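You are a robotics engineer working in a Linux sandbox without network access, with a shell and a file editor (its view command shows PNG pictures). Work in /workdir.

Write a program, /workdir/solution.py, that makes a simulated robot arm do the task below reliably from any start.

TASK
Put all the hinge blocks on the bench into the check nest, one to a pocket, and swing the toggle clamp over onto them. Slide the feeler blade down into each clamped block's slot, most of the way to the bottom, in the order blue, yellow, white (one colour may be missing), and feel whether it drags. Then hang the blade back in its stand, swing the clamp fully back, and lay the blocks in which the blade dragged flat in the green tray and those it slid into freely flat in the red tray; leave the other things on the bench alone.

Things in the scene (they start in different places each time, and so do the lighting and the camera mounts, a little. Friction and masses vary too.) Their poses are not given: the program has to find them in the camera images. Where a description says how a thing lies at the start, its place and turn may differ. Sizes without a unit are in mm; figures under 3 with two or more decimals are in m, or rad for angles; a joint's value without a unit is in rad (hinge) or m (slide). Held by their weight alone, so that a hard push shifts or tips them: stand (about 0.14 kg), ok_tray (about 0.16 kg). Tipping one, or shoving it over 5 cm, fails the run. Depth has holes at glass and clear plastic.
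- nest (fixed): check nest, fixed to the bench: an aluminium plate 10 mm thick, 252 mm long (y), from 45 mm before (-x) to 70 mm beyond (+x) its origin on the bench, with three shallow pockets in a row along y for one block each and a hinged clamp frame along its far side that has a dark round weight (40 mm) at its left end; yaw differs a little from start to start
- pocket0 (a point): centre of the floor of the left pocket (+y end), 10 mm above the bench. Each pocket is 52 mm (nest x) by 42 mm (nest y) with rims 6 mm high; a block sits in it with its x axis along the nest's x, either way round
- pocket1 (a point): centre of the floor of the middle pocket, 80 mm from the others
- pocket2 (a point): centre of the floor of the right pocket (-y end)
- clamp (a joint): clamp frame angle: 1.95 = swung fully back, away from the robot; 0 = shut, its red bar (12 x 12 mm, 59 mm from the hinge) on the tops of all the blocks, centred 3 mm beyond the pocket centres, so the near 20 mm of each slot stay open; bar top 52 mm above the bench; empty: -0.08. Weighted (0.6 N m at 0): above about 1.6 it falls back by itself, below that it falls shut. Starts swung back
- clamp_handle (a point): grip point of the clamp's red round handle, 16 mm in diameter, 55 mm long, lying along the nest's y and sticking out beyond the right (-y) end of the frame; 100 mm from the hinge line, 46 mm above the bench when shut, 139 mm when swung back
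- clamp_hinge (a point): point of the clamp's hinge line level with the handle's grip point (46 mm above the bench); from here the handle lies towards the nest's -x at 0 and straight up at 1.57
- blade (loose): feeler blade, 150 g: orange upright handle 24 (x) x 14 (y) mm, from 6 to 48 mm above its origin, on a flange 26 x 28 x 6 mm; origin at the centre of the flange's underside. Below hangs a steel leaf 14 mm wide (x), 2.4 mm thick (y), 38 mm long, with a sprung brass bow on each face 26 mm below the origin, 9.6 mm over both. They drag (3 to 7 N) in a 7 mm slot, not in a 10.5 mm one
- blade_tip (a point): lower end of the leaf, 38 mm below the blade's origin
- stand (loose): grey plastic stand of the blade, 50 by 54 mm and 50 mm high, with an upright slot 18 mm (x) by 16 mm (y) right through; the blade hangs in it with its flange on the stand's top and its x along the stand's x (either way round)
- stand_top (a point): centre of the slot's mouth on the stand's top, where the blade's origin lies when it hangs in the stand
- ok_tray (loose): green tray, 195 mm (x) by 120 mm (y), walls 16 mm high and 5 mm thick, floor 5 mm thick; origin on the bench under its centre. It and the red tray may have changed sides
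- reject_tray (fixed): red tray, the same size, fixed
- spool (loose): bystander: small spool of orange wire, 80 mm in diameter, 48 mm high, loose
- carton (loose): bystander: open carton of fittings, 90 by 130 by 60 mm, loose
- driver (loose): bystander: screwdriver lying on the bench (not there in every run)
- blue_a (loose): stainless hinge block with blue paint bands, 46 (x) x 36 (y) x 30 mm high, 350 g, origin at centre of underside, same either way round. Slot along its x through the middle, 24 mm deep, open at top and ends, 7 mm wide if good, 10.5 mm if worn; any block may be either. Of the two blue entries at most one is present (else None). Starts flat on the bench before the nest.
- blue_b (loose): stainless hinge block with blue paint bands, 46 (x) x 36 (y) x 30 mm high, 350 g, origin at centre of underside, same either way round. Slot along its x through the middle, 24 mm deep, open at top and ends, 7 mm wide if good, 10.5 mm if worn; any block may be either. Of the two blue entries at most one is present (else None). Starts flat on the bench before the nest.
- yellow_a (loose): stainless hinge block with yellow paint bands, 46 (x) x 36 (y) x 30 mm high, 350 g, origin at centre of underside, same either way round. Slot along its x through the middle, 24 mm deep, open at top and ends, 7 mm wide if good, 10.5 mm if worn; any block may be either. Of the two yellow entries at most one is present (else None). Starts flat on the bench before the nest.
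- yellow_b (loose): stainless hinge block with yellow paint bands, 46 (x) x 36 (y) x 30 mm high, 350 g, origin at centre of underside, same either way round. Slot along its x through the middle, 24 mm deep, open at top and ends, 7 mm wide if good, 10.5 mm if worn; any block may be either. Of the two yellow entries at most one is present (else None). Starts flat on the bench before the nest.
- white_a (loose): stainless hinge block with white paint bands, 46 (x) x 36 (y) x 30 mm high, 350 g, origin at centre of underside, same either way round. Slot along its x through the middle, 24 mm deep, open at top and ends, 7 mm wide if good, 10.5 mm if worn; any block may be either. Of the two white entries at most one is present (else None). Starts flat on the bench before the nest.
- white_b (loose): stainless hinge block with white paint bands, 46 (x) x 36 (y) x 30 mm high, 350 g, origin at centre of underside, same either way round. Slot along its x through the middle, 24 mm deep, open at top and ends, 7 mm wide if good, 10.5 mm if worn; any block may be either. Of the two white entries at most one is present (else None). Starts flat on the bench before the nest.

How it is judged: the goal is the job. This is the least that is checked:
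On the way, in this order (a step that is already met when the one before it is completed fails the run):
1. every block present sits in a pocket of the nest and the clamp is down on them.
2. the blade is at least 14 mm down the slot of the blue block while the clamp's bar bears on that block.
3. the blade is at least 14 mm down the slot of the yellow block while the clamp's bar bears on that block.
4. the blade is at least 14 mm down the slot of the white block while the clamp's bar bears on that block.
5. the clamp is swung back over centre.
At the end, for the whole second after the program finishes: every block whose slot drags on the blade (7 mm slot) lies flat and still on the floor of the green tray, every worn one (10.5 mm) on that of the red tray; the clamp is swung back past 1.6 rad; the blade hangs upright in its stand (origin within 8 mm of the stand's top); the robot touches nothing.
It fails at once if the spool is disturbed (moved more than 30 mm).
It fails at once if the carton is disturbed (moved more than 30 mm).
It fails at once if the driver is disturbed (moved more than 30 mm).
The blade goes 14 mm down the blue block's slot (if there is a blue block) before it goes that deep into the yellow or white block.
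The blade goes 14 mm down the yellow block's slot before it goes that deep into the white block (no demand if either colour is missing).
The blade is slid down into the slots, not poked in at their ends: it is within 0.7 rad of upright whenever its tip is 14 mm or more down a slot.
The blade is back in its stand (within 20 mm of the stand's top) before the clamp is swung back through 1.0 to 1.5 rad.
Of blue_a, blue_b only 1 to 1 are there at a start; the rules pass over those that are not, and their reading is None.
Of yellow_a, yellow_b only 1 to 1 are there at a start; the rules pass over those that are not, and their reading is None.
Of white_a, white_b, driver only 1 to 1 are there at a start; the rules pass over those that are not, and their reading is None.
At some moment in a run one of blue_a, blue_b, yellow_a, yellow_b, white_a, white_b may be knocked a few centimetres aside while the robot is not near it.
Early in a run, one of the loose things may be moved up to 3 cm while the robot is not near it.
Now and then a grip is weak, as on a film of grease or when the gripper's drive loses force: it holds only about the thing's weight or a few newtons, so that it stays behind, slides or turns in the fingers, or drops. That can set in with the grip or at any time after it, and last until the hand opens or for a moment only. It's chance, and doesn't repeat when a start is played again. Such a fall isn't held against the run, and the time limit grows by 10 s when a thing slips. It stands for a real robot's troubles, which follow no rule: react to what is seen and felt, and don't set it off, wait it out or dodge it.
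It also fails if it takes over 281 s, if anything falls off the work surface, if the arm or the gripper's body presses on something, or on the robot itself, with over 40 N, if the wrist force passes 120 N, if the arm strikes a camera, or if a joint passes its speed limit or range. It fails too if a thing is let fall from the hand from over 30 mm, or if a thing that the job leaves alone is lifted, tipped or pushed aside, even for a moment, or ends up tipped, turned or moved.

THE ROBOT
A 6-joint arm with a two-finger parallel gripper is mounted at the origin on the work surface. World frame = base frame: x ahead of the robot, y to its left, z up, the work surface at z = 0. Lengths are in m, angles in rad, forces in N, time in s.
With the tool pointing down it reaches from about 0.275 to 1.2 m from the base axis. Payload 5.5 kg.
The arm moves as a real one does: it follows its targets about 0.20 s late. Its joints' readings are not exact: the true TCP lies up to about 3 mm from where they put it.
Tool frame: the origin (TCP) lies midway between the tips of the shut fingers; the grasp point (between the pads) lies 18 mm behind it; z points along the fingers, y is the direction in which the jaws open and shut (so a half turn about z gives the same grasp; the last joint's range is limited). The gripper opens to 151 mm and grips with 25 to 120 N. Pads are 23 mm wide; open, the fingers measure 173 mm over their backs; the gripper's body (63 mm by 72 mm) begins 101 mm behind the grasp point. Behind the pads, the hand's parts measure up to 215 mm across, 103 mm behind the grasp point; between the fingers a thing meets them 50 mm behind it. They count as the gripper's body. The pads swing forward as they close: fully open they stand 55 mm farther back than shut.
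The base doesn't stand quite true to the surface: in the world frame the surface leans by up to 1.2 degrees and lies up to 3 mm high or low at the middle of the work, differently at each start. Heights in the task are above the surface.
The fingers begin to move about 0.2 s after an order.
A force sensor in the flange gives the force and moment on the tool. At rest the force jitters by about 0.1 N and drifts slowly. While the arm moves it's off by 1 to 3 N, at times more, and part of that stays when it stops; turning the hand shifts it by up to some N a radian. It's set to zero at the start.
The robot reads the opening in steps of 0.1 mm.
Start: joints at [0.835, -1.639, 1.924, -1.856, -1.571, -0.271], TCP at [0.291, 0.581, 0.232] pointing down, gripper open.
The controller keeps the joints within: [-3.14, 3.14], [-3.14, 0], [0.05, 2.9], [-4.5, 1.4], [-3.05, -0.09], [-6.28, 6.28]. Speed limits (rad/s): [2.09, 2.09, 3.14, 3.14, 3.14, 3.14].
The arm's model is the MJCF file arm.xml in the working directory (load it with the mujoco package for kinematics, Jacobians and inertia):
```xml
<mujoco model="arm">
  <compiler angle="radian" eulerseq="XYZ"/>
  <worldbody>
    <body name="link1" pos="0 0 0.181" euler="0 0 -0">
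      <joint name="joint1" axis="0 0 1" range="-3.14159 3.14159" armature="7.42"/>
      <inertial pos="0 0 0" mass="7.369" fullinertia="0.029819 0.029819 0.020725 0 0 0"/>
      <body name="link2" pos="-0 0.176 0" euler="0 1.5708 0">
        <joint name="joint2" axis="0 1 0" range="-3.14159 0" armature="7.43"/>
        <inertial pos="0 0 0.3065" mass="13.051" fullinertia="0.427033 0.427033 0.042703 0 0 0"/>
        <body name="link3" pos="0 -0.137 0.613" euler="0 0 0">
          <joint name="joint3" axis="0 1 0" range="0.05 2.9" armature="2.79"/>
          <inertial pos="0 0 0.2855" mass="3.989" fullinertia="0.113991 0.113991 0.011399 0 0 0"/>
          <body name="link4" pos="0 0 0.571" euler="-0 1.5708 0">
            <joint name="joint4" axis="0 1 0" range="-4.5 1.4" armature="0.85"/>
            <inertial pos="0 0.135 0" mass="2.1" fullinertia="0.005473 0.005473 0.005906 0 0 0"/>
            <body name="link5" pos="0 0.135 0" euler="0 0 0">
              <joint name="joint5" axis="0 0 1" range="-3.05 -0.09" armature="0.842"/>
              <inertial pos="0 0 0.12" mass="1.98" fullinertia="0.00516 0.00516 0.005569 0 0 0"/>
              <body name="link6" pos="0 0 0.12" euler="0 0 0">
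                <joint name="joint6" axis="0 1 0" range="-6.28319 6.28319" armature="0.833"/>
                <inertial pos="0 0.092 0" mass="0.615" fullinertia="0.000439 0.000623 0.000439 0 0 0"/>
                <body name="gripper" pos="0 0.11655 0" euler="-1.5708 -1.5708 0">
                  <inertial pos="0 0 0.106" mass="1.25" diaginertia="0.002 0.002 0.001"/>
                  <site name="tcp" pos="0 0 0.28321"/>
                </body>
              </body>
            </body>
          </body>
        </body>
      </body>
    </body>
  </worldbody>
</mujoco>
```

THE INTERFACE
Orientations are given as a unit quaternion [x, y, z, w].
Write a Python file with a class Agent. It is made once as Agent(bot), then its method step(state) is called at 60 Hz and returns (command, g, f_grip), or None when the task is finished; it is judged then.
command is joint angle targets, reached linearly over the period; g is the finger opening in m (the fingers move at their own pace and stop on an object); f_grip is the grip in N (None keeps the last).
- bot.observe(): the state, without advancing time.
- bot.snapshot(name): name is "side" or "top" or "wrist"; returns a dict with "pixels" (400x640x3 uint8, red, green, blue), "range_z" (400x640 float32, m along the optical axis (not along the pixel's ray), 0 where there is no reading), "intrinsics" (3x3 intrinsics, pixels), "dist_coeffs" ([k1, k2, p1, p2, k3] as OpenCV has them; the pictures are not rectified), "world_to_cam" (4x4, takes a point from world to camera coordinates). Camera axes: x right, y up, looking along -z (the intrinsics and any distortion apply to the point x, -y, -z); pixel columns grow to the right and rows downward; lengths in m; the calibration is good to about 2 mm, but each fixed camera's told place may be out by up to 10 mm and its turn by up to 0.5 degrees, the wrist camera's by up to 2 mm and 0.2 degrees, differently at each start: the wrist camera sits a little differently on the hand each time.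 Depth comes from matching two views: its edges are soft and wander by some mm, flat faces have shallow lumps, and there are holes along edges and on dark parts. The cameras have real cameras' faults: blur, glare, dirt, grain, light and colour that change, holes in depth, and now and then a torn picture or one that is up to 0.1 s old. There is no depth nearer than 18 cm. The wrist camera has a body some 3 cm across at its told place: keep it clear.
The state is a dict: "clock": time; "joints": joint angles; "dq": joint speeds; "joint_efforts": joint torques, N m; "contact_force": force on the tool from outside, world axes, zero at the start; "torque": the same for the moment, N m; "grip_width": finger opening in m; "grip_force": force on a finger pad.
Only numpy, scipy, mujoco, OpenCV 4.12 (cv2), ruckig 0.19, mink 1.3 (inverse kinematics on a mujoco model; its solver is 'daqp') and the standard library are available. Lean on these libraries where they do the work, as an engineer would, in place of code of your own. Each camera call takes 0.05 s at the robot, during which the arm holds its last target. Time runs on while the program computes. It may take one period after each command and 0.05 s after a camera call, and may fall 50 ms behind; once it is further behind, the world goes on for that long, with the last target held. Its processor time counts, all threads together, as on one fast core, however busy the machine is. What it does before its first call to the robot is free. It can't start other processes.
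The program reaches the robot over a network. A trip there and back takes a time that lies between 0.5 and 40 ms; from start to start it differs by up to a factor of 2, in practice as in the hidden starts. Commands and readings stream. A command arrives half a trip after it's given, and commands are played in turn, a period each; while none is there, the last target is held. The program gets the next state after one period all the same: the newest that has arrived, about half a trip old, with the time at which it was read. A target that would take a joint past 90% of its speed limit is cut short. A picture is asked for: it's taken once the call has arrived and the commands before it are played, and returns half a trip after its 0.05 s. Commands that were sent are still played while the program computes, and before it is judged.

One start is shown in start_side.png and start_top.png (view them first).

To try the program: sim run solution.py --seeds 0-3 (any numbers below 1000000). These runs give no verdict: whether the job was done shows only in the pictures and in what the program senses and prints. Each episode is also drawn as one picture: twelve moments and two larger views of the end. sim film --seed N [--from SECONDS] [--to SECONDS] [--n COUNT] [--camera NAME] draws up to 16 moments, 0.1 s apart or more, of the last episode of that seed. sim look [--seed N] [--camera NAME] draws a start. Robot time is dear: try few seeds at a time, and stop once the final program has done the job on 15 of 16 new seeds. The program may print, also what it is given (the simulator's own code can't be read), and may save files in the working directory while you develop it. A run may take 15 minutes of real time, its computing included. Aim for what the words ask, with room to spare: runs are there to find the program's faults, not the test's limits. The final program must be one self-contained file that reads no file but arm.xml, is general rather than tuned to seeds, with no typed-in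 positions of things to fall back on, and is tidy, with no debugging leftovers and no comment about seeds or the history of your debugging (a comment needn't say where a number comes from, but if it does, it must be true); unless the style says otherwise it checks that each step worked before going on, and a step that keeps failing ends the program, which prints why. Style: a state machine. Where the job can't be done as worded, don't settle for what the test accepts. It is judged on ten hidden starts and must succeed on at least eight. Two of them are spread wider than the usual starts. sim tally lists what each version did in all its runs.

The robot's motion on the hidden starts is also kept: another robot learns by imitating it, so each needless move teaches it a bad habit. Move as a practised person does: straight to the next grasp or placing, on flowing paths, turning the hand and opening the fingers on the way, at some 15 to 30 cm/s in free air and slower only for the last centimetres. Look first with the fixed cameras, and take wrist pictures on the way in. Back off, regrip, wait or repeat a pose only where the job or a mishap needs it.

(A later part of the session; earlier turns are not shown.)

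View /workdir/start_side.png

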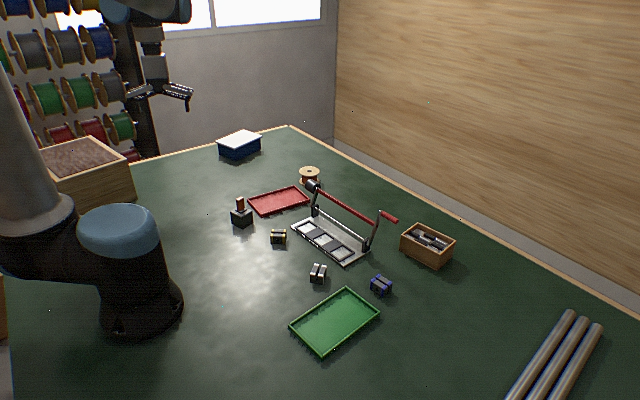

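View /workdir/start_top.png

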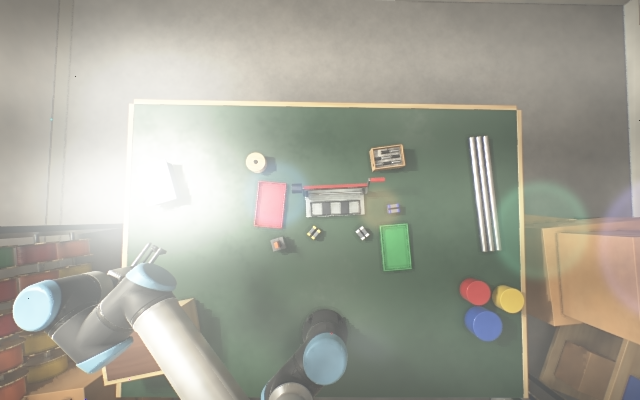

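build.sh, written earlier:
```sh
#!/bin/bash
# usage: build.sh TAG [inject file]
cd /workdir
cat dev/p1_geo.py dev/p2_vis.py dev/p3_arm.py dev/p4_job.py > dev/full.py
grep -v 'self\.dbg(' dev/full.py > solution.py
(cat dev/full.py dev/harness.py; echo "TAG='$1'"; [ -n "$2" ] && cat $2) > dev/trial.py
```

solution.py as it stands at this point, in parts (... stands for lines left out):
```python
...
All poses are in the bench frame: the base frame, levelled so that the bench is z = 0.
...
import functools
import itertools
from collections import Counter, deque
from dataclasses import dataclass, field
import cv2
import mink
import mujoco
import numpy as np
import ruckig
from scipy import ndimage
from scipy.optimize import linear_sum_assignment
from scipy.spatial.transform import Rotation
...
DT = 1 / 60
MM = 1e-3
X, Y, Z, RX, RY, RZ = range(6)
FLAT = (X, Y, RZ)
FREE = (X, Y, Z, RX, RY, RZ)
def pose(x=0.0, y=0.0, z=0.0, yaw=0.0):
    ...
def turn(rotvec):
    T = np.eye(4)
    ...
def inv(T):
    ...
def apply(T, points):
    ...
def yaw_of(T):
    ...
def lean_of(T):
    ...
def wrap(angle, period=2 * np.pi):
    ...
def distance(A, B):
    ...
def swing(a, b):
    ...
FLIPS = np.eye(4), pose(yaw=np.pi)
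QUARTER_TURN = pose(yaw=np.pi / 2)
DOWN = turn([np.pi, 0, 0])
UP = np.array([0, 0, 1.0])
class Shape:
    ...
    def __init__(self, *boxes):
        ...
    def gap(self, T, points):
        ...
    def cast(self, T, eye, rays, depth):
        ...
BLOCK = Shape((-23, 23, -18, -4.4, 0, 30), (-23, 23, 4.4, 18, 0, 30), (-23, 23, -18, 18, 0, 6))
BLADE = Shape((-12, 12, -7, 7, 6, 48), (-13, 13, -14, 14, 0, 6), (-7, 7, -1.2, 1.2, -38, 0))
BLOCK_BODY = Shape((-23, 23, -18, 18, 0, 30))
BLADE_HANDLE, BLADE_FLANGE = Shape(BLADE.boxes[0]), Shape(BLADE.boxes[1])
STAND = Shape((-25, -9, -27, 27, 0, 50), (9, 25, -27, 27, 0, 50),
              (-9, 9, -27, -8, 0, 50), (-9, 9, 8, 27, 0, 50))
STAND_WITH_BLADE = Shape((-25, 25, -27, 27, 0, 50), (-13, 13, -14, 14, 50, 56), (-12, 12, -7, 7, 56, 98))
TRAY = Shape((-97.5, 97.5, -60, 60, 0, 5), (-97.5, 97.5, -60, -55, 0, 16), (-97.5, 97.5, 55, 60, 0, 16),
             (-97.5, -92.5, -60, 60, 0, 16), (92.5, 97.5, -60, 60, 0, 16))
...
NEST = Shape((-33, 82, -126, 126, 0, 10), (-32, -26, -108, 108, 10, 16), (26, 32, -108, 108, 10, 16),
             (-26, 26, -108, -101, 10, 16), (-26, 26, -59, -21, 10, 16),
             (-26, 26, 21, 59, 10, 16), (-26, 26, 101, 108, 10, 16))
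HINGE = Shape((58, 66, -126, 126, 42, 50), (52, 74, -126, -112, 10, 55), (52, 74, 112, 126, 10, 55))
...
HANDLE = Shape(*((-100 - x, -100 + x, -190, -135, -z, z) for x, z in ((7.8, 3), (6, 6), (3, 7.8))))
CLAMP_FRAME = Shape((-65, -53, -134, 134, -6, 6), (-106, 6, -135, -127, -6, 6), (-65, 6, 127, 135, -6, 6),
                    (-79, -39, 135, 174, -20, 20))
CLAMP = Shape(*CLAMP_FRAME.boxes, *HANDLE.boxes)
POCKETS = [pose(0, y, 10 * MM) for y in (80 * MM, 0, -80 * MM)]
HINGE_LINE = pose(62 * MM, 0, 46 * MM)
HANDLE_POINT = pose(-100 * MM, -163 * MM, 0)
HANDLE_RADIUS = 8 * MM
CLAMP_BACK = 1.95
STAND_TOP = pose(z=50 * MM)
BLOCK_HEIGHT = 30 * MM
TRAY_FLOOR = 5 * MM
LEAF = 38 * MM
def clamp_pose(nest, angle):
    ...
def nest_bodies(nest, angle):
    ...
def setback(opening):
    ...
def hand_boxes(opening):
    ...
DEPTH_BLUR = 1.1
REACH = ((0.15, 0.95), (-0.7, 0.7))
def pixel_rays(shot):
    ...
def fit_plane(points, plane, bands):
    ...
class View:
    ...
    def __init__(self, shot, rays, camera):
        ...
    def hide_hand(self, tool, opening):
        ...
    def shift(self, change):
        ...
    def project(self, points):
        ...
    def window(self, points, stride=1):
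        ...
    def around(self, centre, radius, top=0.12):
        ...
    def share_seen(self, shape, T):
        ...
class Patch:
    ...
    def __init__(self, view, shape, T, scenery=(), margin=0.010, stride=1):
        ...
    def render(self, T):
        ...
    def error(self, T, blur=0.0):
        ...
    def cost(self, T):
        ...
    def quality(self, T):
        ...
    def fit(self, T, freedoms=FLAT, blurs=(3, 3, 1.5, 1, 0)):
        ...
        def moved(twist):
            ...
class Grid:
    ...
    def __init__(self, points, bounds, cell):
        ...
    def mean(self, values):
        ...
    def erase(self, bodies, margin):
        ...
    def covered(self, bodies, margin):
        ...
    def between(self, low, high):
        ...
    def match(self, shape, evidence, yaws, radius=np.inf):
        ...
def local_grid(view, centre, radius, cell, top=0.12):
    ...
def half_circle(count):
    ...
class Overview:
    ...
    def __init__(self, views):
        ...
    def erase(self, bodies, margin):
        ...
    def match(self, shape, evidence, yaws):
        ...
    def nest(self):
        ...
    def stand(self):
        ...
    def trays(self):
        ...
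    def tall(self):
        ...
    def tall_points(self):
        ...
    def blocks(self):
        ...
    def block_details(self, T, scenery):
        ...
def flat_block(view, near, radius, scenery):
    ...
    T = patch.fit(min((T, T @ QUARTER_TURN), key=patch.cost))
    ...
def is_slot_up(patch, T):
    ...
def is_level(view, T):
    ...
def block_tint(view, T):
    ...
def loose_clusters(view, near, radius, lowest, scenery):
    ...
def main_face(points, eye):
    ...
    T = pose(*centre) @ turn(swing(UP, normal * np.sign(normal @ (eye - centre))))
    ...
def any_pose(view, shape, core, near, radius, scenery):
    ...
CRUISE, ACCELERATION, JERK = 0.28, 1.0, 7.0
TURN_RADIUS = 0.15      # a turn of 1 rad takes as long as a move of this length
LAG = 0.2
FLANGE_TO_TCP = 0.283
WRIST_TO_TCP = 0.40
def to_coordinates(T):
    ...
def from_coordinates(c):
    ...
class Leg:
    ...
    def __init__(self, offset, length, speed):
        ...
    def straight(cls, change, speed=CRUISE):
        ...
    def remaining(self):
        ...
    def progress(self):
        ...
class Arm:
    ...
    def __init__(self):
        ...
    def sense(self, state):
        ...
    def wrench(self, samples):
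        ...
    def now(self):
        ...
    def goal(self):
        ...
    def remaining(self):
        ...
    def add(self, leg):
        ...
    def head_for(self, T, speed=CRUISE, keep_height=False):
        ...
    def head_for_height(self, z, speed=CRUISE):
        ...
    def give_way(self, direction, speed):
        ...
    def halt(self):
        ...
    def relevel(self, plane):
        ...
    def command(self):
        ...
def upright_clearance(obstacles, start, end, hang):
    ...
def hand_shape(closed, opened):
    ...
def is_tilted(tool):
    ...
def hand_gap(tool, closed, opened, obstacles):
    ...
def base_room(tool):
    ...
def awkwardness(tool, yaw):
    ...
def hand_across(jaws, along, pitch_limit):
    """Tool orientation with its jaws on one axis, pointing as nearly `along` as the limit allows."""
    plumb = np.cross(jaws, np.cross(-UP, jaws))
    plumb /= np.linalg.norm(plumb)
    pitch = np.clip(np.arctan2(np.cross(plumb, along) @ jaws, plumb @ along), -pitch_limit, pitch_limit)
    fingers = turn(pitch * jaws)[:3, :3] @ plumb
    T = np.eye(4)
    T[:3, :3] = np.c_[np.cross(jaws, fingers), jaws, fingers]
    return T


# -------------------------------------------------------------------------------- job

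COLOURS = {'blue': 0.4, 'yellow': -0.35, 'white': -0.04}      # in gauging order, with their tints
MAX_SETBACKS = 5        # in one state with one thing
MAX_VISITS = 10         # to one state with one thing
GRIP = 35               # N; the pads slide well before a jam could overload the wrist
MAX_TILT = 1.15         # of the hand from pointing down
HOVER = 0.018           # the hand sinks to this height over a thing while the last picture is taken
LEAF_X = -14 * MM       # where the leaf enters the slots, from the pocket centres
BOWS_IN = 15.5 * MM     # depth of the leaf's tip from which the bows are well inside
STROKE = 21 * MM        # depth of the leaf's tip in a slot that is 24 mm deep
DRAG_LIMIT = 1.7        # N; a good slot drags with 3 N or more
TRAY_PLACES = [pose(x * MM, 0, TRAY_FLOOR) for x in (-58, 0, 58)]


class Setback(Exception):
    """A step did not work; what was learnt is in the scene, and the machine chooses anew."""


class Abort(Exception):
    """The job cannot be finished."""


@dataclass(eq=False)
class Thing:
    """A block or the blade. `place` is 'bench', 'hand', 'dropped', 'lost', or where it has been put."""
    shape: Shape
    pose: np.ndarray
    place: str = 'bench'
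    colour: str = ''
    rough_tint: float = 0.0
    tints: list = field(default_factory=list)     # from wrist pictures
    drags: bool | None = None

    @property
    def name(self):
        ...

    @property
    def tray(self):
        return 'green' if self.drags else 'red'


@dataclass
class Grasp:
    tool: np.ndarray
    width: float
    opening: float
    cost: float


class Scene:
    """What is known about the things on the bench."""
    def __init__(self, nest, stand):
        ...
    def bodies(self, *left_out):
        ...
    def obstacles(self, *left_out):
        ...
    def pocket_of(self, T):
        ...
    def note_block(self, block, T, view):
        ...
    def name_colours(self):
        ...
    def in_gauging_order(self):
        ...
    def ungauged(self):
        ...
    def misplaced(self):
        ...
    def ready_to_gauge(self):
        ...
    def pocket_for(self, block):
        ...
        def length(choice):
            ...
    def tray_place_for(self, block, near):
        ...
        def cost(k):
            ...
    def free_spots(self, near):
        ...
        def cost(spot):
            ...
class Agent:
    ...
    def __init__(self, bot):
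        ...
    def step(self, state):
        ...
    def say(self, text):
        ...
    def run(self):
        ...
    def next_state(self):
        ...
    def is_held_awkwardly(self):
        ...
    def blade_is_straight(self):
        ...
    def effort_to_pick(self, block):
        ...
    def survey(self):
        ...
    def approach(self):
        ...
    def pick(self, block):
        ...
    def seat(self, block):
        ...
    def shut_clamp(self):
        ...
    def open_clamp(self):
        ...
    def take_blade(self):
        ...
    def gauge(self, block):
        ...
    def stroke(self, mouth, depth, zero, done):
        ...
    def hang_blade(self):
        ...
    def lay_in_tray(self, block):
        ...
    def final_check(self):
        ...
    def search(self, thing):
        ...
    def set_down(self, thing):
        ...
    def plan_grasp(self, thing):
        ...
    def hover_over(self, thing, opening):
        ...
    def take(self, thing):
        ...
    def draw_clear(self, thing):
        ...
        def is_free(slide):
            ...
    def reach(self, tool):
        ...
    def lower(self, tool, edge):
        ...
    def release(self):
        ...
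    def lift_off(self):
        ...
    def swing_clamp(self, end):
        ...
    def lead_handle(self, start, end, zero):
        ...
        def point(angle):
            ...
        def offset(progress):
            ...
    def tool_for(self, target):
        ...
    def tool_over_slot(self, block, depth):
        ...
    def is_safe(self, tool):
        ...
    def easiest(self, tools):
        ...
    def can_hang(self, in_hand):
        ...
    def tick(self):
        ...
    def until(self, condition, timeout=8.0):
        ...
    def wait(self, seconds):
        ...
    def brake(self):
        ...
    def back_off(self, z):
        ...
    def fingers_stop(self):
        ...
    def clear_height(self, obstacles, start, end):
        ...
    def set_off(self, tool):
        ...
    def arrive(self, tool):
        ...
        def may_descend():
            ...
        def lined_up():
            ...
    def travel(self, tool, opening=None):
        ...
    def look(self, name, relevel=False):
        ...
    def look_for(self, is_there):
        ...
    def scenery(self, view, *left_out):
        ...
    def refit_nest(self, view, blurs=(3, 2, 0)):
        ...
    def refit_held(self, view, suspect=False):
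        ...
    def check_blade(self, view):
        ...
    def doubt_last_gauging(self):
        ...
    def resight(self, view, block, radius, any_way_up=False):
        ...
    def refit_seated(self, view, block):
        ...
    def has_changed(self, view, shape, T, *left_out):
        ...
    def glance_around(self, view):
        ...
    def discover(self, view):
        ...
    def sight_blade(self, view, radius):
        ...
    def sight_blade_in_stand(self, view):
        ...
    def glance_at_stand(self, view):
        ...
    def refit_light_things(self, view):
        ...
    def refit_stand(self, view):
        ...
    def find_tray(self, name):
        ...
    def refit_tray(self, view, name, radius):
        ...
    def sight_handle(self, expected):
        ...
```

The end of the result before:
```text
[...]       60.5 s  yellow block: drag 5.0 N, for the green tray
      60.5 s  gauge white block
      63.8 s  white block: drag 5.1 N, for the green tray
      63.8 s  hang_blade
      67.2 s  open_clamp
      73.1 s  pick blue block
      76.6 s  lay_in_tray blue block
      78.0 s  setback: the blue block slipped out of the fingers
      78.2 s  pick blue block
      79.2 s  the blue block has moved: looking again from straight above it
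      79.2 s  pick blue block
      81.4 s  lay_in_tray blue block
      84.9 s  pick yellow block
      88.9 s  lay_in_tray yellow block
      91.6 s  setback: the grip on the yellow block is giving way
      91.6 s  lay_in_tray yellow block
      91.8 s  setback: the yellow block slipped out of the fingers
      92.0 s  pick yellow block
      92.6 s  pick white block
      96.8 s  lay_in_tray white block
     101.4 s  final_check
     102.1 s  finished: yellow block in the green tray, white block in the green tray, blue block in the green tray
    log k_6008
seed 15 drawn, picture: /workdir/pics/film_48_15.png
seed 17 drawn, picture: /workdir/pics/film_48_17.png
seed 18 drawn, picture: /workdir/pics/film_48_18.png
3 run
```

```bash
cd /workdir; export OPENBLAS_NUM_THREADS=1; sed -n '/gauge blue/,$p' data/k_6299.txt | head -60; python dev/an.py k_6299 l | tail -22; sim film --seed 17 --from 28.5 --to 35 --n 12 --camera wrist
```

```text
  27.4 gauge blue block
  28.5 INJECT ('gauge', 1, 1.1324708110886248, 0.5) z=136
       plane [ 0.11 -1.52 -0.75] -0.58
       held -0.13 0.12 [-14.71   0.    25.37] [ 0.  0. 10.] 0.42
       seated 0.79 [ 0.91 -0.3  -0.  ] 0.02
       seated 0.84 [ 2.4  -1.63  0.  ] 0.01
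       seated 0.75 [ 1.49 -1.38 -0.  ] -0.00
  29.4 setback: the blade slipped out of the fingers
  29.4 take_blade
       plane [-0.09 -1.29 -0.02] 0.02
       stand 0.83 [ 2.8  -1.61  0.  ] 0.04
       plane [ 0.04 -1.41 -0.13] -0.01
  29.9 the blade has moved: looking again from straight above it
  29.9 take_blade
       plane [-0.01 -1.58 -0.12] 0.03
  34.5 setback: the fingers ran into something
  34.5 take_blade
       plane [-0.05 -1.63 -0.14] -0.01
  39.3 setback: the fingers ran into something
  39.3 take_blade
       plane [-0.25 -1.65 -0.07] -0.04
  44.0 setback: the fingers ran into something
  44.0 take_blade
       plane [-0.57 -1.71  0.11] -0.01
  48.7 setback: the fingers ran into something
  48.7 take_blade
       plane [-0.1  -1.57 -0.08] 0.02
  53.5 setback: the fingers ran into something
  53.5 take_blade
       plane [-0.19 -1.43 -0.02] 0.03
  58.2 setback: the fingers ran into something
  58.2 giving up: take_blade keeps failing: the fingers ran into something5 wrist 6.2 seat yellow block
6 wrist 6.7 seat yellow block
7 wrist 7.8 pick yellow block
8 wrist 7.8 pick yellow block
9 wrist 9.4 pick white block
10 wrist 11.9 seat white block
11 wrist 13.2 seat white block
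12 wrist 14.7 pick blue block
13 wrist 17.2 seat blue block
14 wrist 18.5 seat blue block
15 wrist 20.5 shut_clamp
16 wrist 24.1 shut_clamp
17 wrist 26.2 take_blade
18 wrist 29.3 gauge blue block
19 wrist 29.9 take_blade
20 wrist 29.9 take_blade
21 wrist 31.3 take_blade
22 wrist 36.0 take_blade
23 wrist 40.7 take_blade
24 wrist 45.5 take_blade
25 wrist 50.1 take_blade
26 wrist 55.0 take_blade
picture: /workdir/pics/part_3_17.png
```

View /workdir/pics/part_3_17.png

```bash
cd /workdir; export OPENBLAS_NUM_THREADS=1; python dev/an.py k_6299 s 18 21 22 23; python dev/an.py k_6299 c 31 40; cat dev/an.py
```

View /workdir/pics/a.png

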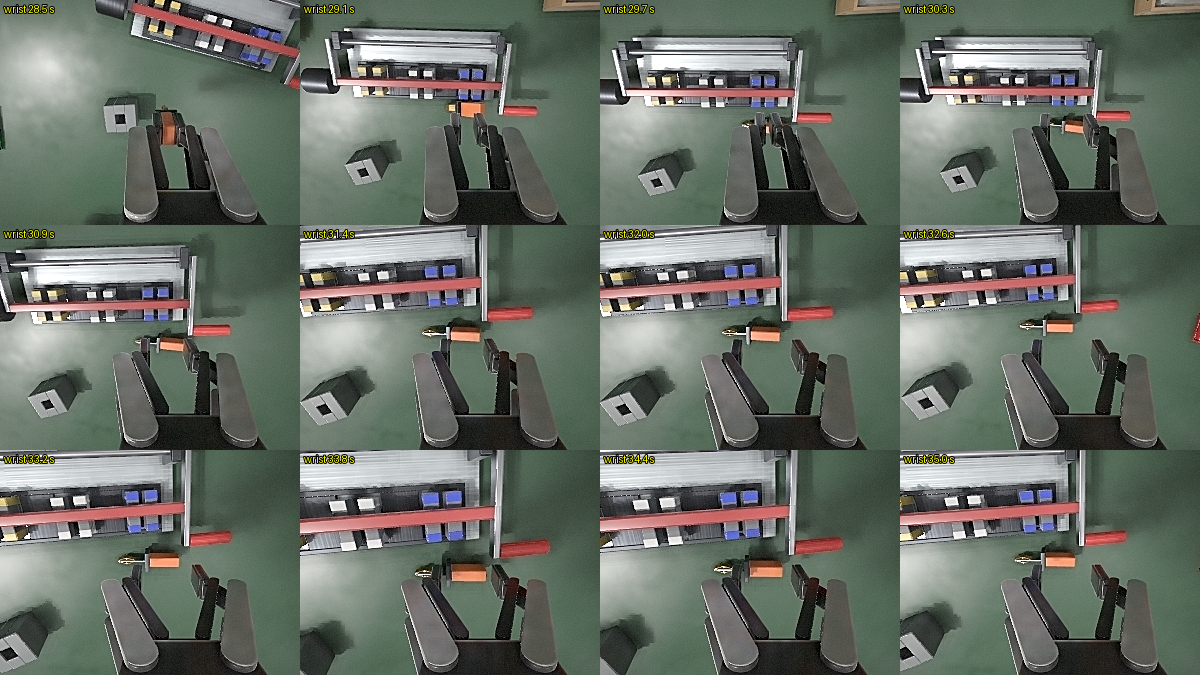

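```text
import pickle,glob,sys,time
exec(open('/workdir/dev/full.py').read())
from plot import plot
np.set_printoptions(precision=2,suppress=True,linewidth=170)
def load(k):
    D=pickle.load(open('/workdir/data/%s.pk'%k,'rb'))
    for d in D[0]:
        if d['pixels'].ndim<3: d['pixels']=cv2.imdecode(d['pixels'],1); d['range_z']=np.float32(cv2.imdecode(d['range_z'],-1))/1e4
    return D
RR={}
def mk(s):
    if s['name'] not in RR:RR[s['name']]=pixel_rays(s)
    cam=inv(s['world_to_cam'])
    if s['name']!='wrist': return View(s,RR[s['name']],inv(s['bench'])@cam)
    tool=cam@inv(s['cit']);cam=tool@pose(y=-np.mean(s['offs'] or [0]))@s['cit']
    v=View(s,RR['wrist'],inv(s['bench'])@cam);v.hide_hand(v.camera@inv(cam)@tool,s['st']['grip_width']);return v
def show(v,bodies=(),top=.1):
    c=cv2.applyColorMap(np.clip((v.points[...,2]+.005)/top*255,0,255).astype('u1'),cv2.COLORMAP_TURBO);c[~v.valid]=0
    g=v.rgb[...,::-1].copy()
    for bx,T in bodies:
        sh=bx if isinstance(bx,Shape) else Shape(*bx)
        for lo,hi in zip(sh.low,sh.high):
            P=v.project(apply(T,list(itertools.product(*zip(lo,hi)))))
            if abs(P).max()>3000: continue
            for a in range(8):
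                for b in (1,2,4):
                    if not a&b: cv2.line(g,tuple((P[a]*16).astype(int)),tuple((P[a|b]*16).astype(int)),(255,0,255),1,cv2.LINE_AA,4)
    return np.hstack([g,c])
def curves(log,t0,t1,path):
    L=[l for l in log if t0<=l['clock']<=t1];t=np.array([l['clock'] for l in L]);A=np.array([l['act'] for l in L])
    sp=np.linalg.norm(np.gradient(A[:,:3],axis=0),axis=1)/np.maximum(np.gradient(t),.01)
    plot(t,[('z',np.c_[A[:,2],[l['now'][2] for l in L]]),('speed',sp),('F',[l['contact_force'] for l in L]),('M',[l['torque'] for l in L]),('w,gf/1000',[(l['grip_width'],l['grip_force']/1000) for l in L]),('cpu',[l['cpu'] for l in L])],path,H=190)
if __name__=='__main__':
    shots,log,lines=load(sys.argv[1])
    if sys.argv[2]=='c': curves(log,float(sys.argv[3]),float(sys.argv[4]),'/workdir/pics/b.png')
    elif sys.argv[2]=='l':
        for i,s in enumerate(shots): print(i,s['name'],'%.1f'%s['st']['clock'],s['title'])
    else:
        ims=[]
        for i in map(int,sys.argv[3:]):
            s=shots[i];v=mk(s);ims.append(show(v,s['bodies']))
        cv2.imwrite('/workdir/pics/a.png',np.vstack(ims))
```

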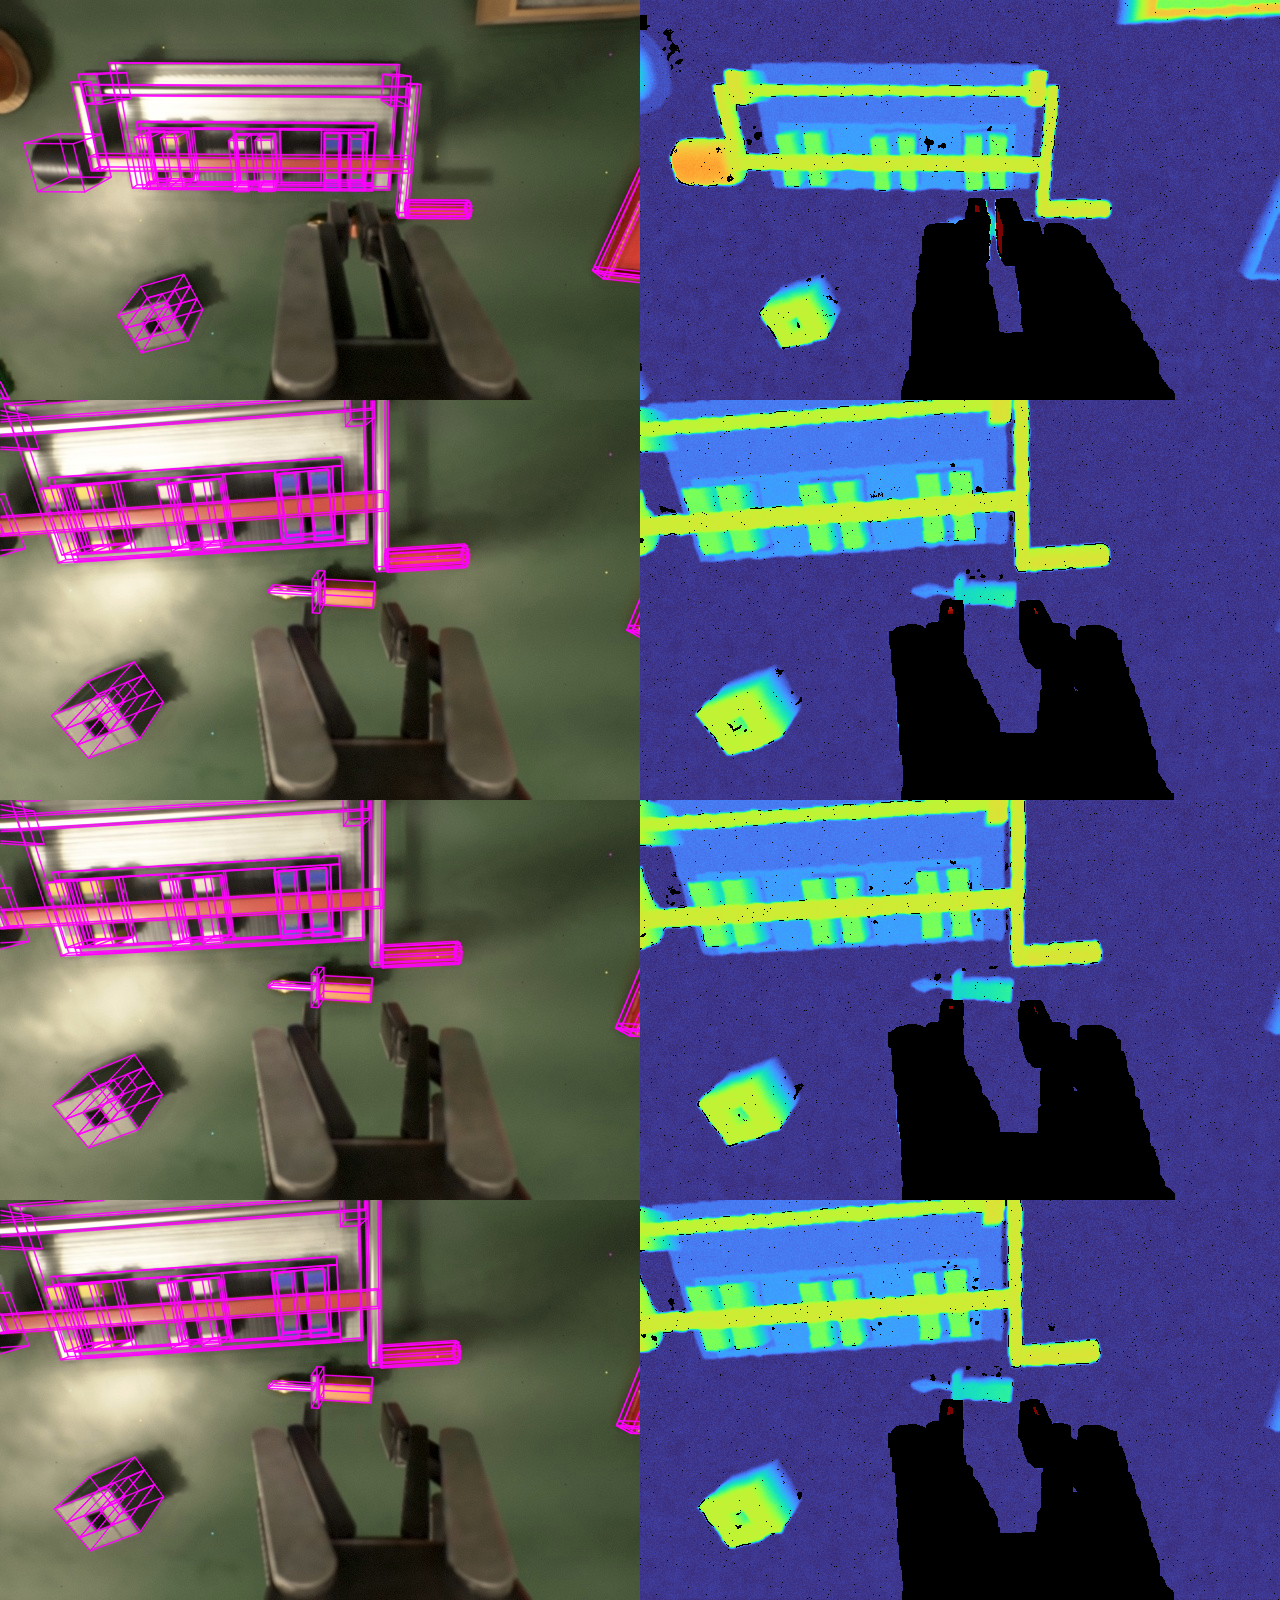

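```bash
cd /workdir/dev; cat ed.py; grep -n "BLADE_FLANGE\|BLADE_HANDLE" p*.py; sed -n '/def plan_grasp/,/def draw_clear/p' p4_job.py
```

```text
import glob
def rep(a,b,n=1):
    hits=[f for f in sorted(glob.glob('/workdir/dev/p[1-4]_*.py')) if a in open(f).read()]
    assert len(hits)==1,(len(hits),a)
    s=open(hits[0]).read(); assert n==0 or s.count(a)==n,(s.count(a),a)
    open(hits[0],'w').write(s.replace(a,b))
def between(a,z,b):
    hits=[f for f in sorted(glob.glob('/workdir/dev/p[1-4]_*.py')) if a in open(f).read()]
    assert len(hits)==1,(len(hits),a)
    s=open(hits[0]).read(); i=s.index(a); j=s.index(z,i+1) if z else len(s)
    open(hits[0],'w').write(s[:i]+b+s[j:])
p1_geo.py:120:BLADE_HANDLE, BLADE_FLANGE = Shape(BLADE.boxes[0]), Shape(BLADE.boxes[1])
p4_job.py:501:            flange = apply(thing.pose, BLADE_FLANGE.samples)
p4_job.py:974:        T = any_pose(view, BLADE, BLADE_HANDLE, blade.pose, radius + 0.06, self.scenery(view, blade))
    def plan_grasp(self, thing):
        """The easiest grasp that leaves room for the fingers, or None."""
        obstacles = self.scene.obstacles(thing)
        if thing.shape is BLADE:
            depths = (0.016, 0.010, 0.005, 0.0, -0.005)
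            sites = [(Y, 14, 26, 0), (X, 24, 26, 4), (Y, 14, 38, 2), (X, 24, 38, 5), (Z, 48, 24, 8),
                     (Y, 6, -26, 12), (X, 14, -24, 12)]
            flange = apply(thing.pose, BLADE_FLANGE.samples)
        else:
            depths = (0.005, 0.0, -0.004)
            sites = [(Y, 36, 15, 0), (X, 46, 15, 4), (Z, 30, 15, 8)]
            flange = np.zeros((0, 3))
        options = []
        # A site is the axis of the jaws, the width and the height on the thing in mm, and a cost.
        for (axis, width, height, cost), sign, limit in itertools.product(sites, (1, -1), (0.8, 0.55, 0.0)):
            jaws = sign * thing.pose[:3, axis]
            if abs(jaws[2]) > 0.75:
                continue
            tool = hand_across(jaws, -thing.pose[:3, 2], limit * (axis != Z and height > 0))
            tool[:3, 3] = apply(thing.pose, (0, 0, height * MM))
            cost += awkwardness(tool, self.arm.goal[3]) + 6 * lean_of(DOWN @ inv(tool) @ thing.pose) + 6 * abs(jaws[2])
            if thing.shape is BLADE and limit and lean_of(thing.pose) > 0.3:
                cost += 4 * (not self.can_hang(inv(tool) @ thing.pose))
            for (k, depth), slack in itertools.product(enumerate(depths), (20, 10)):
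                grasp = Grasp(tool @ pose(z=depth), width * MM, (width + slack) * MM, cost + k + 0.8 * (slack < 20))
                options.append((grasp, obstacles if axis == Z else np.vstack([obstacles, flange])))
        return next((grasp for grasp, around in sorted(options, key=lambda option: option[0].cost)
                     if hand_gap(grasp.tool, grasp.width, grasp.opening, around) > 0.002), None)

    def hover_over(self, thing, opening):
        """Bring the open hand over a thing, pointing down and turned for the grasp."""
        grasp = self.plan_grasp(thing)
        tool = grasp.tool if grasp else pose(*apply(thing.pose, thing.shape.centre), self.arm.goal[3]) @ DOWN
        height = apply(thing.pose, thing.shape.corners)[:, 2].max() + HOVER
        above = pose(*tool[:2, 3], height, to_coordinates(tool)[3]) @ DOWN
        obstacles = self.scene.obstacles(thing)
        while hand_gap(above, opening, opening, obstacles) < 0.008:
            above[2, 3] += 0.01
        yield from self.travel(above, opening)

    def take(self, thing):
        """From above a thing that has just been sighted, go down and grip it."""
        arm = self.arm
        grasp = self.plan_grasp(thing)
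        if grasp is None:
            raise Setback(f'there is no room for the fingers round the {thing.name}')
        change = to_coordinates(grasp.tool) - arm.goal
        if np.hypot(*change[:2]) > 0.02 or abs(change[3]) > 0.6:
            self.say(f'the {thing.name} has moved: looking again from straight above it')
            return
        arm.opening = grasp.opening
        yield from self.reach(grasp.tool)
        arm.opening, arm.grip = 0.0, GRIP
        yield from self.fingers_stop()
        if abs(arm.width - grasp.width) > 0.0045 or arm.width < 0.0005:
            arm.opening = grasp.opening + 0.01
            yield from self.fingers_stop()
            yield from self.lift_off()
            raise Setback(f'the fingers closed to {arm.width / MM:.0f} mm on the {thing.name}')
        self.in_hand = inv(grasp.tool) @ thing.pose
        self.squeezes.clear()
        self.held, self.held_width, thing.place = thing, arm.width, 'hand'
        if lean_of(thing.pose) > 0.3:
            yield from self.draw_clear(thing)

    def draw_clear(self, thing):
```

```bash
cd /workdir/dev; cat > e20.py <<'EOF'
from ed import *
between("    def plan_grasp(self, thing):","    def hover_over",'''    def plan_grasp(self, thing):
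        """The easiest grasp that leaves room for the fingers and has not been failing, or None."""
        obstacles = self.scene.obstacles(thing)
        sites, depths = BLADE_GRASPS if thing.shape is BLADE else BLOCK_GRASPS
        options = []
        for site, sign, limit in itertools.product(sites, (1, -1), (0.8, 0.55, 0.0)):
            axis, width, height, cost = site
            jaws = sign * thing.pose[:3, axis]
            if abs(jaws[2]) > 0.75:
                continue
            tool = hand_across(jaws, -thing.pose[:3, 2], limit * (axis != Z and height > 10))
            tool[:3, 3] = apply(thing.pose, (0, 0, height * MM))
            cost += awkwardness(tool, self.arm.goal[3]) + 6 * lean_of(DOWN @ inv(tool) @ thing.pose) + 6 * abs(jaws[2])
            cost += 3 * thing.failed_grasps[site]
            around = obstacles
            if thing.shape is BLADE and not 0 < height < 6:
                around = np.vstack([obstacles, apply(thing.pose, BLADE_FLANGE.samples)])
            if thing.shape is BLADE and limit and lean_of(thing.pose) > 0.3:
                cost += 4 * (not self.can_hang(inv(tool) @ thing.pose))
            for (k, depth), slack in itertools.product(enumerate(depths), (20, 10)):
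                grasp = Grasp(site, tool @ pose(z=depth), width * MM, (width + slack) * MM, cost + k + 0.8 * (slack < 20))
                options.append((grasp, around))
        return next((grasp for grasp, around in sorted(options, key=lambda option: option[0].cost)
                     if hand_gap(grasp.tool, grasp.width, grasp.opening, around) > 0.002), None)

''')
rep("""                grasp = Grasp(site, tool @ pose(z=depth), width * MM, (width + slack) * MM, cost + k + 0.8 * (slack < 20))
                options.append((grasp, around))
""","""                total = cost + k + 0.8 * (slack < 20)
                options.append((Grasp(site, tool @ pose(z=depth), width * MM, (width + slack) * MM, total), around))
""")
rep("class Grasp:\n","class Grasp:\n    site: tuple\n")
rep("    drags: bool | None = None\n","    drags: bool | None = None\n    failed_grasps: Counter = field(default_factory=Counter)\n")
rep("""for x in (-58, 0, 58)]
""","""for x in (-58, 0, 58)]
# Sites (axis of the jaws, width and height on the thing in mm, cost), and how far the tips may pass them.
BLOCK_GRASPS = [(Y, 36, 15, 0), (X, 46, 15, 4), (Z, 30, 15, 8)], (0.005, 0.0, -0.004)
BLADE_GRASPS = ([(Y, 14, 26, 0), (X, 24, 26, 4), (Y, 14, 38, 2), (X, 24, 38, 5),
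                 (Y, 28, 3, 8), (X, 26, 3, 8), (Y, 6, -26, 12), (X, 14, -24, 12)], (0.016, 0.010, 0.005, 0.0, -0.005))
""")
rep("""        arm.opening = grasp.opening
        yield from self.reach(grasp.tool)
""","""        arm.opening = grasp.opening
        thing.failed_grasps[grasp.site] += 1
        yield from self.reach(grasp.tool)
""")
rep("""        self.in_hand = inv(grasp.tool) @ thing.pose
""","""        thing.failed_grasps.clear()
        self.in_hand = inv(grasp.tool) @ thing.pose
""")
EOF
python e20.py; cd ..; dev/build.sh l dev/inj2.py
cat > dev/t20.py <<'EOF'
import sys; sys.argv=['x']; sys.path.insert(0,'/workdir/dev')
from an import *
import os; os.chdir('/workdir')
shots,log,lines=load('k_6299')
s=shots[22]; B=s['bodies']
a=Agent(None); a.arm.bench=s['bench']; a.arm.sense(s['st'])
sc=Scene(B[0][1],B[3][1]); sc.clamp=0.0; a.scene=sc
for bx,T in B[4:]:
    if bx==BLADE.boxes: sc.blade.pose=T; sc.blade.place='bench'
    if bx==BLOCK.boxes: sc.blocks.append(Thing(BLOCK,T,'pocket'))
print(inv(sc.nest)@sc.blade.pose)
for i in range(5):
    t=time.process_time(); g=a.plan_grasp(sc.blade)
    print(g.site,g.cost,g.opening,to_coordinates(g.tool),g.tool[2,3],time.process_time()-t); sc.blade.failed_grasps[g.site]+=1
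# how often is there a grasp for a blade lying anywhere about the nest
rng=np.random.default_rng(0); res=Counter(); none=[]
for i in range(300):
    roll=rng.integers(2)
    R=pose(yaw=rng.uniform(-np.pi,np.pi))@turn([0,np.pi/2,0])@pose(yaw=roll*np.pi/2)
    T=sc.nest@pose(rng.uniform(-.12,-.04),rng.uniform(-.2,.2),.013)@R
    sc.blade.pose=T; sc.blade.failed_grasps.clear()
    if BLADE.gap(T,sc.obstacles(sc.blade)).min()<0.001: continue
    g=a.plan_grasp(sc.blade); res[g.site if g else None]+=1
    if not g: none.append((inv(sc.nest)@T)[:2,[3,2]].T.ravel())
print(res); print(np.array(none))
EOF
OPENBLAS_NUM_THREADS=1 python dev/t20.py
```

```text
[[ 0.07 -1.   -0.05 -0.07]
 [ 0.16  0.06 -0.98 -0.08]
 [ 0.98  0.06  0.17  0.01]
 [ 0.    0.    0.    1.  ]]
(1, 28, 3, 8) 22.521663484301154 0.048 [ 0.51 -0.07  0.01  1.46  0.01  0.06] 0.012821547369492802 0.25833295
(1, 28, 3, 8) 25.521663484301154 0.048 [ 0.51 -0.07  0.01  1.46  0.01  0.06] 0.012821547369492802 0.24635117900000014
(1, 6, -26, 12) 27.321663484301155 0.016 [ 0.51 -0.05  0.01  1.46  0.01  0.06] 0.00797738897458791 0.25362286300000014
(1, 28, 3, 8) 28.521663484301154 0.048 [ 0.51 -0.07  0.01  1.46  0.01  0.06] 0.012821547369492802 0.2606526979999999
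(1, 6, -26, 12) 30.321663484301155 0.016 [ 0.51 -0.05  0.01  1.46  0.01  0.06] 0.00797738897458791 0.25069298100000026
Counter({(0, 24, 26, 4): 109, (1, 14, 26, 0): 89, (0, 24, 38, 5): 8, (0, 26, 3, 8): 8, (0, 14, -24, 12): 7, (1, 28, 3, 8): 6, None: 5, (1, 6, -26, 12): 5, (1, 14, 38, 2): 1})
[[-0.05 -0.1   0.01  1.  ]
 [-0.05 -0.17  0.56  0.83]
 [-0.05 -0.14  0.04  1.  ]
 [-0.06 -0.13 -0.15 -0.99]
 [-0.05 -0.15 -0.08  1.  ]]
```

```bash
cd /workdir; export OPENBLAS_NUM_THREADS=1; sim run dev/trial.py --seeds 17,19 2>&1 | cut -c1-220
```

```text
seed 17: ran (108.84 s, 1.98 s of it while the program computed)
  peaks (forces smoothed over 0.04 s; joint_speed as a share of its limit): {'wrist_N': 23.37, 'joint_speed': 0.65}
  printed:
       0.0 s  survey
    [('seat', 1, 1.8190964667300766, 0.25), ('gauge', 1, 1.1324708110886248, 0.5), ('lay_in_tray', 1, 0.8526443416009994, 0.25), ('lay_in_tray', 3, 1.7319099297676332, 0.25)]
       0.3 s  approach
       2.1 s  pick yellow block
       4.5 s  seat yellow block
       6.6 s  setback: the grip on the yellow block is giving way
       6.6 s  seat yellow block
       6.9 s  setback: the yellow block slipped out of the fingers
       7.1 s  pick yellow block
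       7.7 s  pick white block
      10.5 s  seat white block
      13.3 s  pick blue block
      15.8 s  seat blue block
      18.6 s  shut_clamp
      24.0 s  take_blade
      27.4 s  gauge blue block
      29.4 s  setback: the blade slipped out of the fingers
      29.4 s  take_blade
      29.9 s  the blade has moved: looking again from straight above it
      29.9 s  take_blade
      33.6 s  set_down blade
      36.7 s  take_blade
      41.7 s  hang_blade
      46.5 s  take_blade
      49.3 s  gauge blue block
      53.2 s  blue block: drag 4.6 N, for the green tray
      53.2 s  gauge yellow block
      56.7 s  yellow block: drag 0.2 N, for the red tray
      56.7 s  gauge white block
      59.9 s  white block: drag 0.1 N, for the red tray
      59.9 s  hang_blade
      63.2 s  open_clamp
      68.9 s  pick blue block
      72.4 s  lay_in_tray blue block
      73.8 s  setback: the blue block slipped out of the fingers
      74.1 s  pick blue block
      75.1 s  the blue block has moved: looking again from straight above it
      75.1 s  pick blue block
      78.8 s  set_down blue block
      81.0 s  pick blue block
      85.1 s  set_down blue block
      89.4 s  pick blue block
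      91.5 s  setback: the blue block is not where it was
      91.9 s  search blue block
      93.5 s  pick blue block
      95.1 s  setback: the blue block is not where it was
      95.5 s  search blue block
      96.8 s  pick blue block
      98.3 s  setback: the blue block is not where it was
      98.8 s  search blue block
     100.1 s  pick blue block
     101.7 s  setback: the blue block is not where it was
     102.2 s  search blue block
     103.5 s  pick blue block
     105.0 s  setback: the blue block is not where it was
     105.5 s  search blue block
     106.8 s  pick blue block
     106.8 s  giving up: pick blue block keeps coming round without getting anywhere
    log l_6299
seed 19: ran (138.69 s, 1.4 s of it while the program computed)
  peaks (forces smoothed over 0.04 s; joint_speed as a share of its limit): {'wrist_N': 29.78, 'joint_speed': 0.64}
  printed:
       0.0 s  survey
    [('seat', 2, 0.6609989521337494, 0.25), ('gauge', 2, 0.5081651823777057, 0.5), ('lay_in_tray', 1, 0.5891284053232091, 0.25), ('lay_in_tray', 3, 1.9080898242255242, 0.25)]
       0.2 s  approach
       2.2 s  pick yellow block
       4.3 s  seat yellow block
       7.6 s  pick white block
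      10.2 s  seat white block
      11.4 s  setback: the white block slipped out of the fingers
      11.7 s  pick white block
      12.6 s  the white block has moved: looking again from straight above it
      12.6 s  pick white block
      14.6 s  seat white block
      17.3 s  pick blue block
      20.4 s  seat blue block
      23.1 s  shut_clamp
      28.5 s  take_blade
      32.7 s  gauge blue block
      37.1 s  blue block: drag 5.4 N, for the green tray
      37.1 s  gauge yellow block
      38.1 s  setback: the grip on the blade is giving way
      38.1 s  gauge yellow block
      38.4 s  setback: the blade slipped out of the fingers
      38.4 s  take_blade
      38.9 s  the blade has moved: looking again from straight above it
      38.9 s  take_blade
      44.0 s  hang_blade
      48.9 s  take_blade
      52.2 s  gauge yellow block
      56.3 s  yellow block: drag 5.3 N, for the green tray
      56.3 s  gauge white block
      59.5 s  white block: drag 0.1 N, for the red tray
      59.5 s  hang_blade
      63.0 s  open_clamp
      69.2 s  pick blue block
      72.7 s  lay_in_tray blue block
      73.8 s  setback: the blue block slipped out of the fingers
      74.1 s  pick blue block
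      75.1 s  the blue block has moved: looking again from straight above it
      75.1 s  pick blue block
      78.8 s  set_down blue block
      80.8 s  pick blue block
      85.3 s  set_down blue block
      89.6 s  pick blue block
      92.8 s  lay_in_tray blue block
      96.9 s  pick white block
     100.5 s  lay_in_tray white block
     103.0 s  setback: the white block slipped out of the fingers
     103.3 s  pick white block
     103.9 s  the white block has moved: looking again from straight above it
     103.9 s  pick white block
     109.0 s  set_down white block
     113.3 s  pick white block
     118.8 s  set_down white block
     123.1 s  pick white block
     125.8 s  lay_in_tray white block
     128.6 s  pick yellow block
     132.0 s  lay_in_tray yellow block
     136.3 s  final_check
     137.0 s  finished: yellow block in the green tray, blue block in the green tray, white block in the red tray
    log l_4414
seed 17 drawn, picture: /workdir/pics/film_50_17.png
seed 19 drawn, picture: /workdir/pics/film_50_19.png
2 run
```

```bash
cd /workdir; export OPENBLAS_NUM_THREADS=1; sed -n '/85.1 set_down/,$p' data/l_6299.txt | head -60; python dev/an.py l_6299 l | tail -32
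```

```text
  85.1 set_down blue block
  89.4 pick blue block
       plane [-1.38 -0.4   0.87] 0.23
       plane [-1.32 -0.24  0.66] 0.05
  91.5 setback: the blue block is not where it was
  91.9 search blue block
       plane [-0.27 -1.38  0.93] 0.82
       tray 0.83 [ 2.94 -2.27  0.  ] 0.01
       blade 0.72 [ 0.01  0.09 50.  ] 0.05
  93.5 pick blue block
       plane [ 0.95 -0.32 -1.39] -0.95
       plane [ 1.15 -0.23 -0.48] 0.06
  95.1 setback: the blue block is not where it was
  95.5 search blue block
       plane [ 0.11 -1.28  0.86] 0.91
       tray 0.80 [1.15 0.19 0.  ] 0.00
  96.8 pick blue block
       plane [ 1.08 -0.18 -1.46] -0.96
       plane [ 1.15 -0.38 -0.46] 0.07
  98.3 setback: the blue block is not where it was
  98.8 search blue block
       plane [-0.05 -1.35  0.9 ] 0.88
       tray 0.83 [-1.14 -0.19 -0.  ] -0.00
 100.1 pick blue block
       plane [ 0.95 -0.42 -1.39] -0.95
       plane [ 0.95 -0.15 -0.41] 0.03
 101.7 setback: the blue block is not where it was
 102.2 search blue block
       plane [-0.06 -1.41  0.95] 0.93
       tray 0.82 [0.6  0.11 0.  ] 0.00
 103.5 pick blue block
       plane [ 0.88 -0.32 -1.39] -0.98
       plane [ 0.92 -0.22 -0.36] 0.07
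 105.0 setback: the blue block is not where it was
 105.5 search blue block
       plane [-0.2  -1.32  0.99] 0.91
       tray 0.84 [-1.12 -0.18  0.  ] -0.00
 106.8 pick blue block
 106.8 giving up: pick blue block keeps coming round without getting anywhere21 wrist 31.6 take_blade
22 wrist 37.6 take_blade
23 wrist 44.0 hang_blade
24 wrist 46.0 hang_blade
25 wrist 48.0 take_blade
26 wrist 51.2 gauge blue block
27 wrist 54.8 gauge yellow block
28 wrist 58.0 gauge white block
29 wrist 61.5 hang_blade
30 wrist 63.2 hang_blade
31 wrist 65.4 open_clamp
32 wrist 68.9 open_clamp
33 wrist 71.2 pick blue block
34 wrist 75.1 pick blue block
35 wrist 75.1 pick blue block
36 wrist 77.0 pick blue block
37 wrist 81.4 pick blue block
38 wrist 91.5 pick blue block
39 wrist 91.5 pick blue block
40 wrist 93.5 search blue block
41 wrist 95.1 pick blue block
42 wrist 95.1 pick blue block
43 wrist 96.8 search blue block
44 wrist 98.3 pick blue block
45 wrist 98.3 pick blue block
46 wrist 100.1 search blue block
47 wrist 101.7 pick blue block
48 wrist 101.7 pick blue block
49 wrist 103.5 search blue block
50 wrist 105.0 pick blue block
51 wrist 105.0 pick blue block
52 wrist 106.8 search blue block
```

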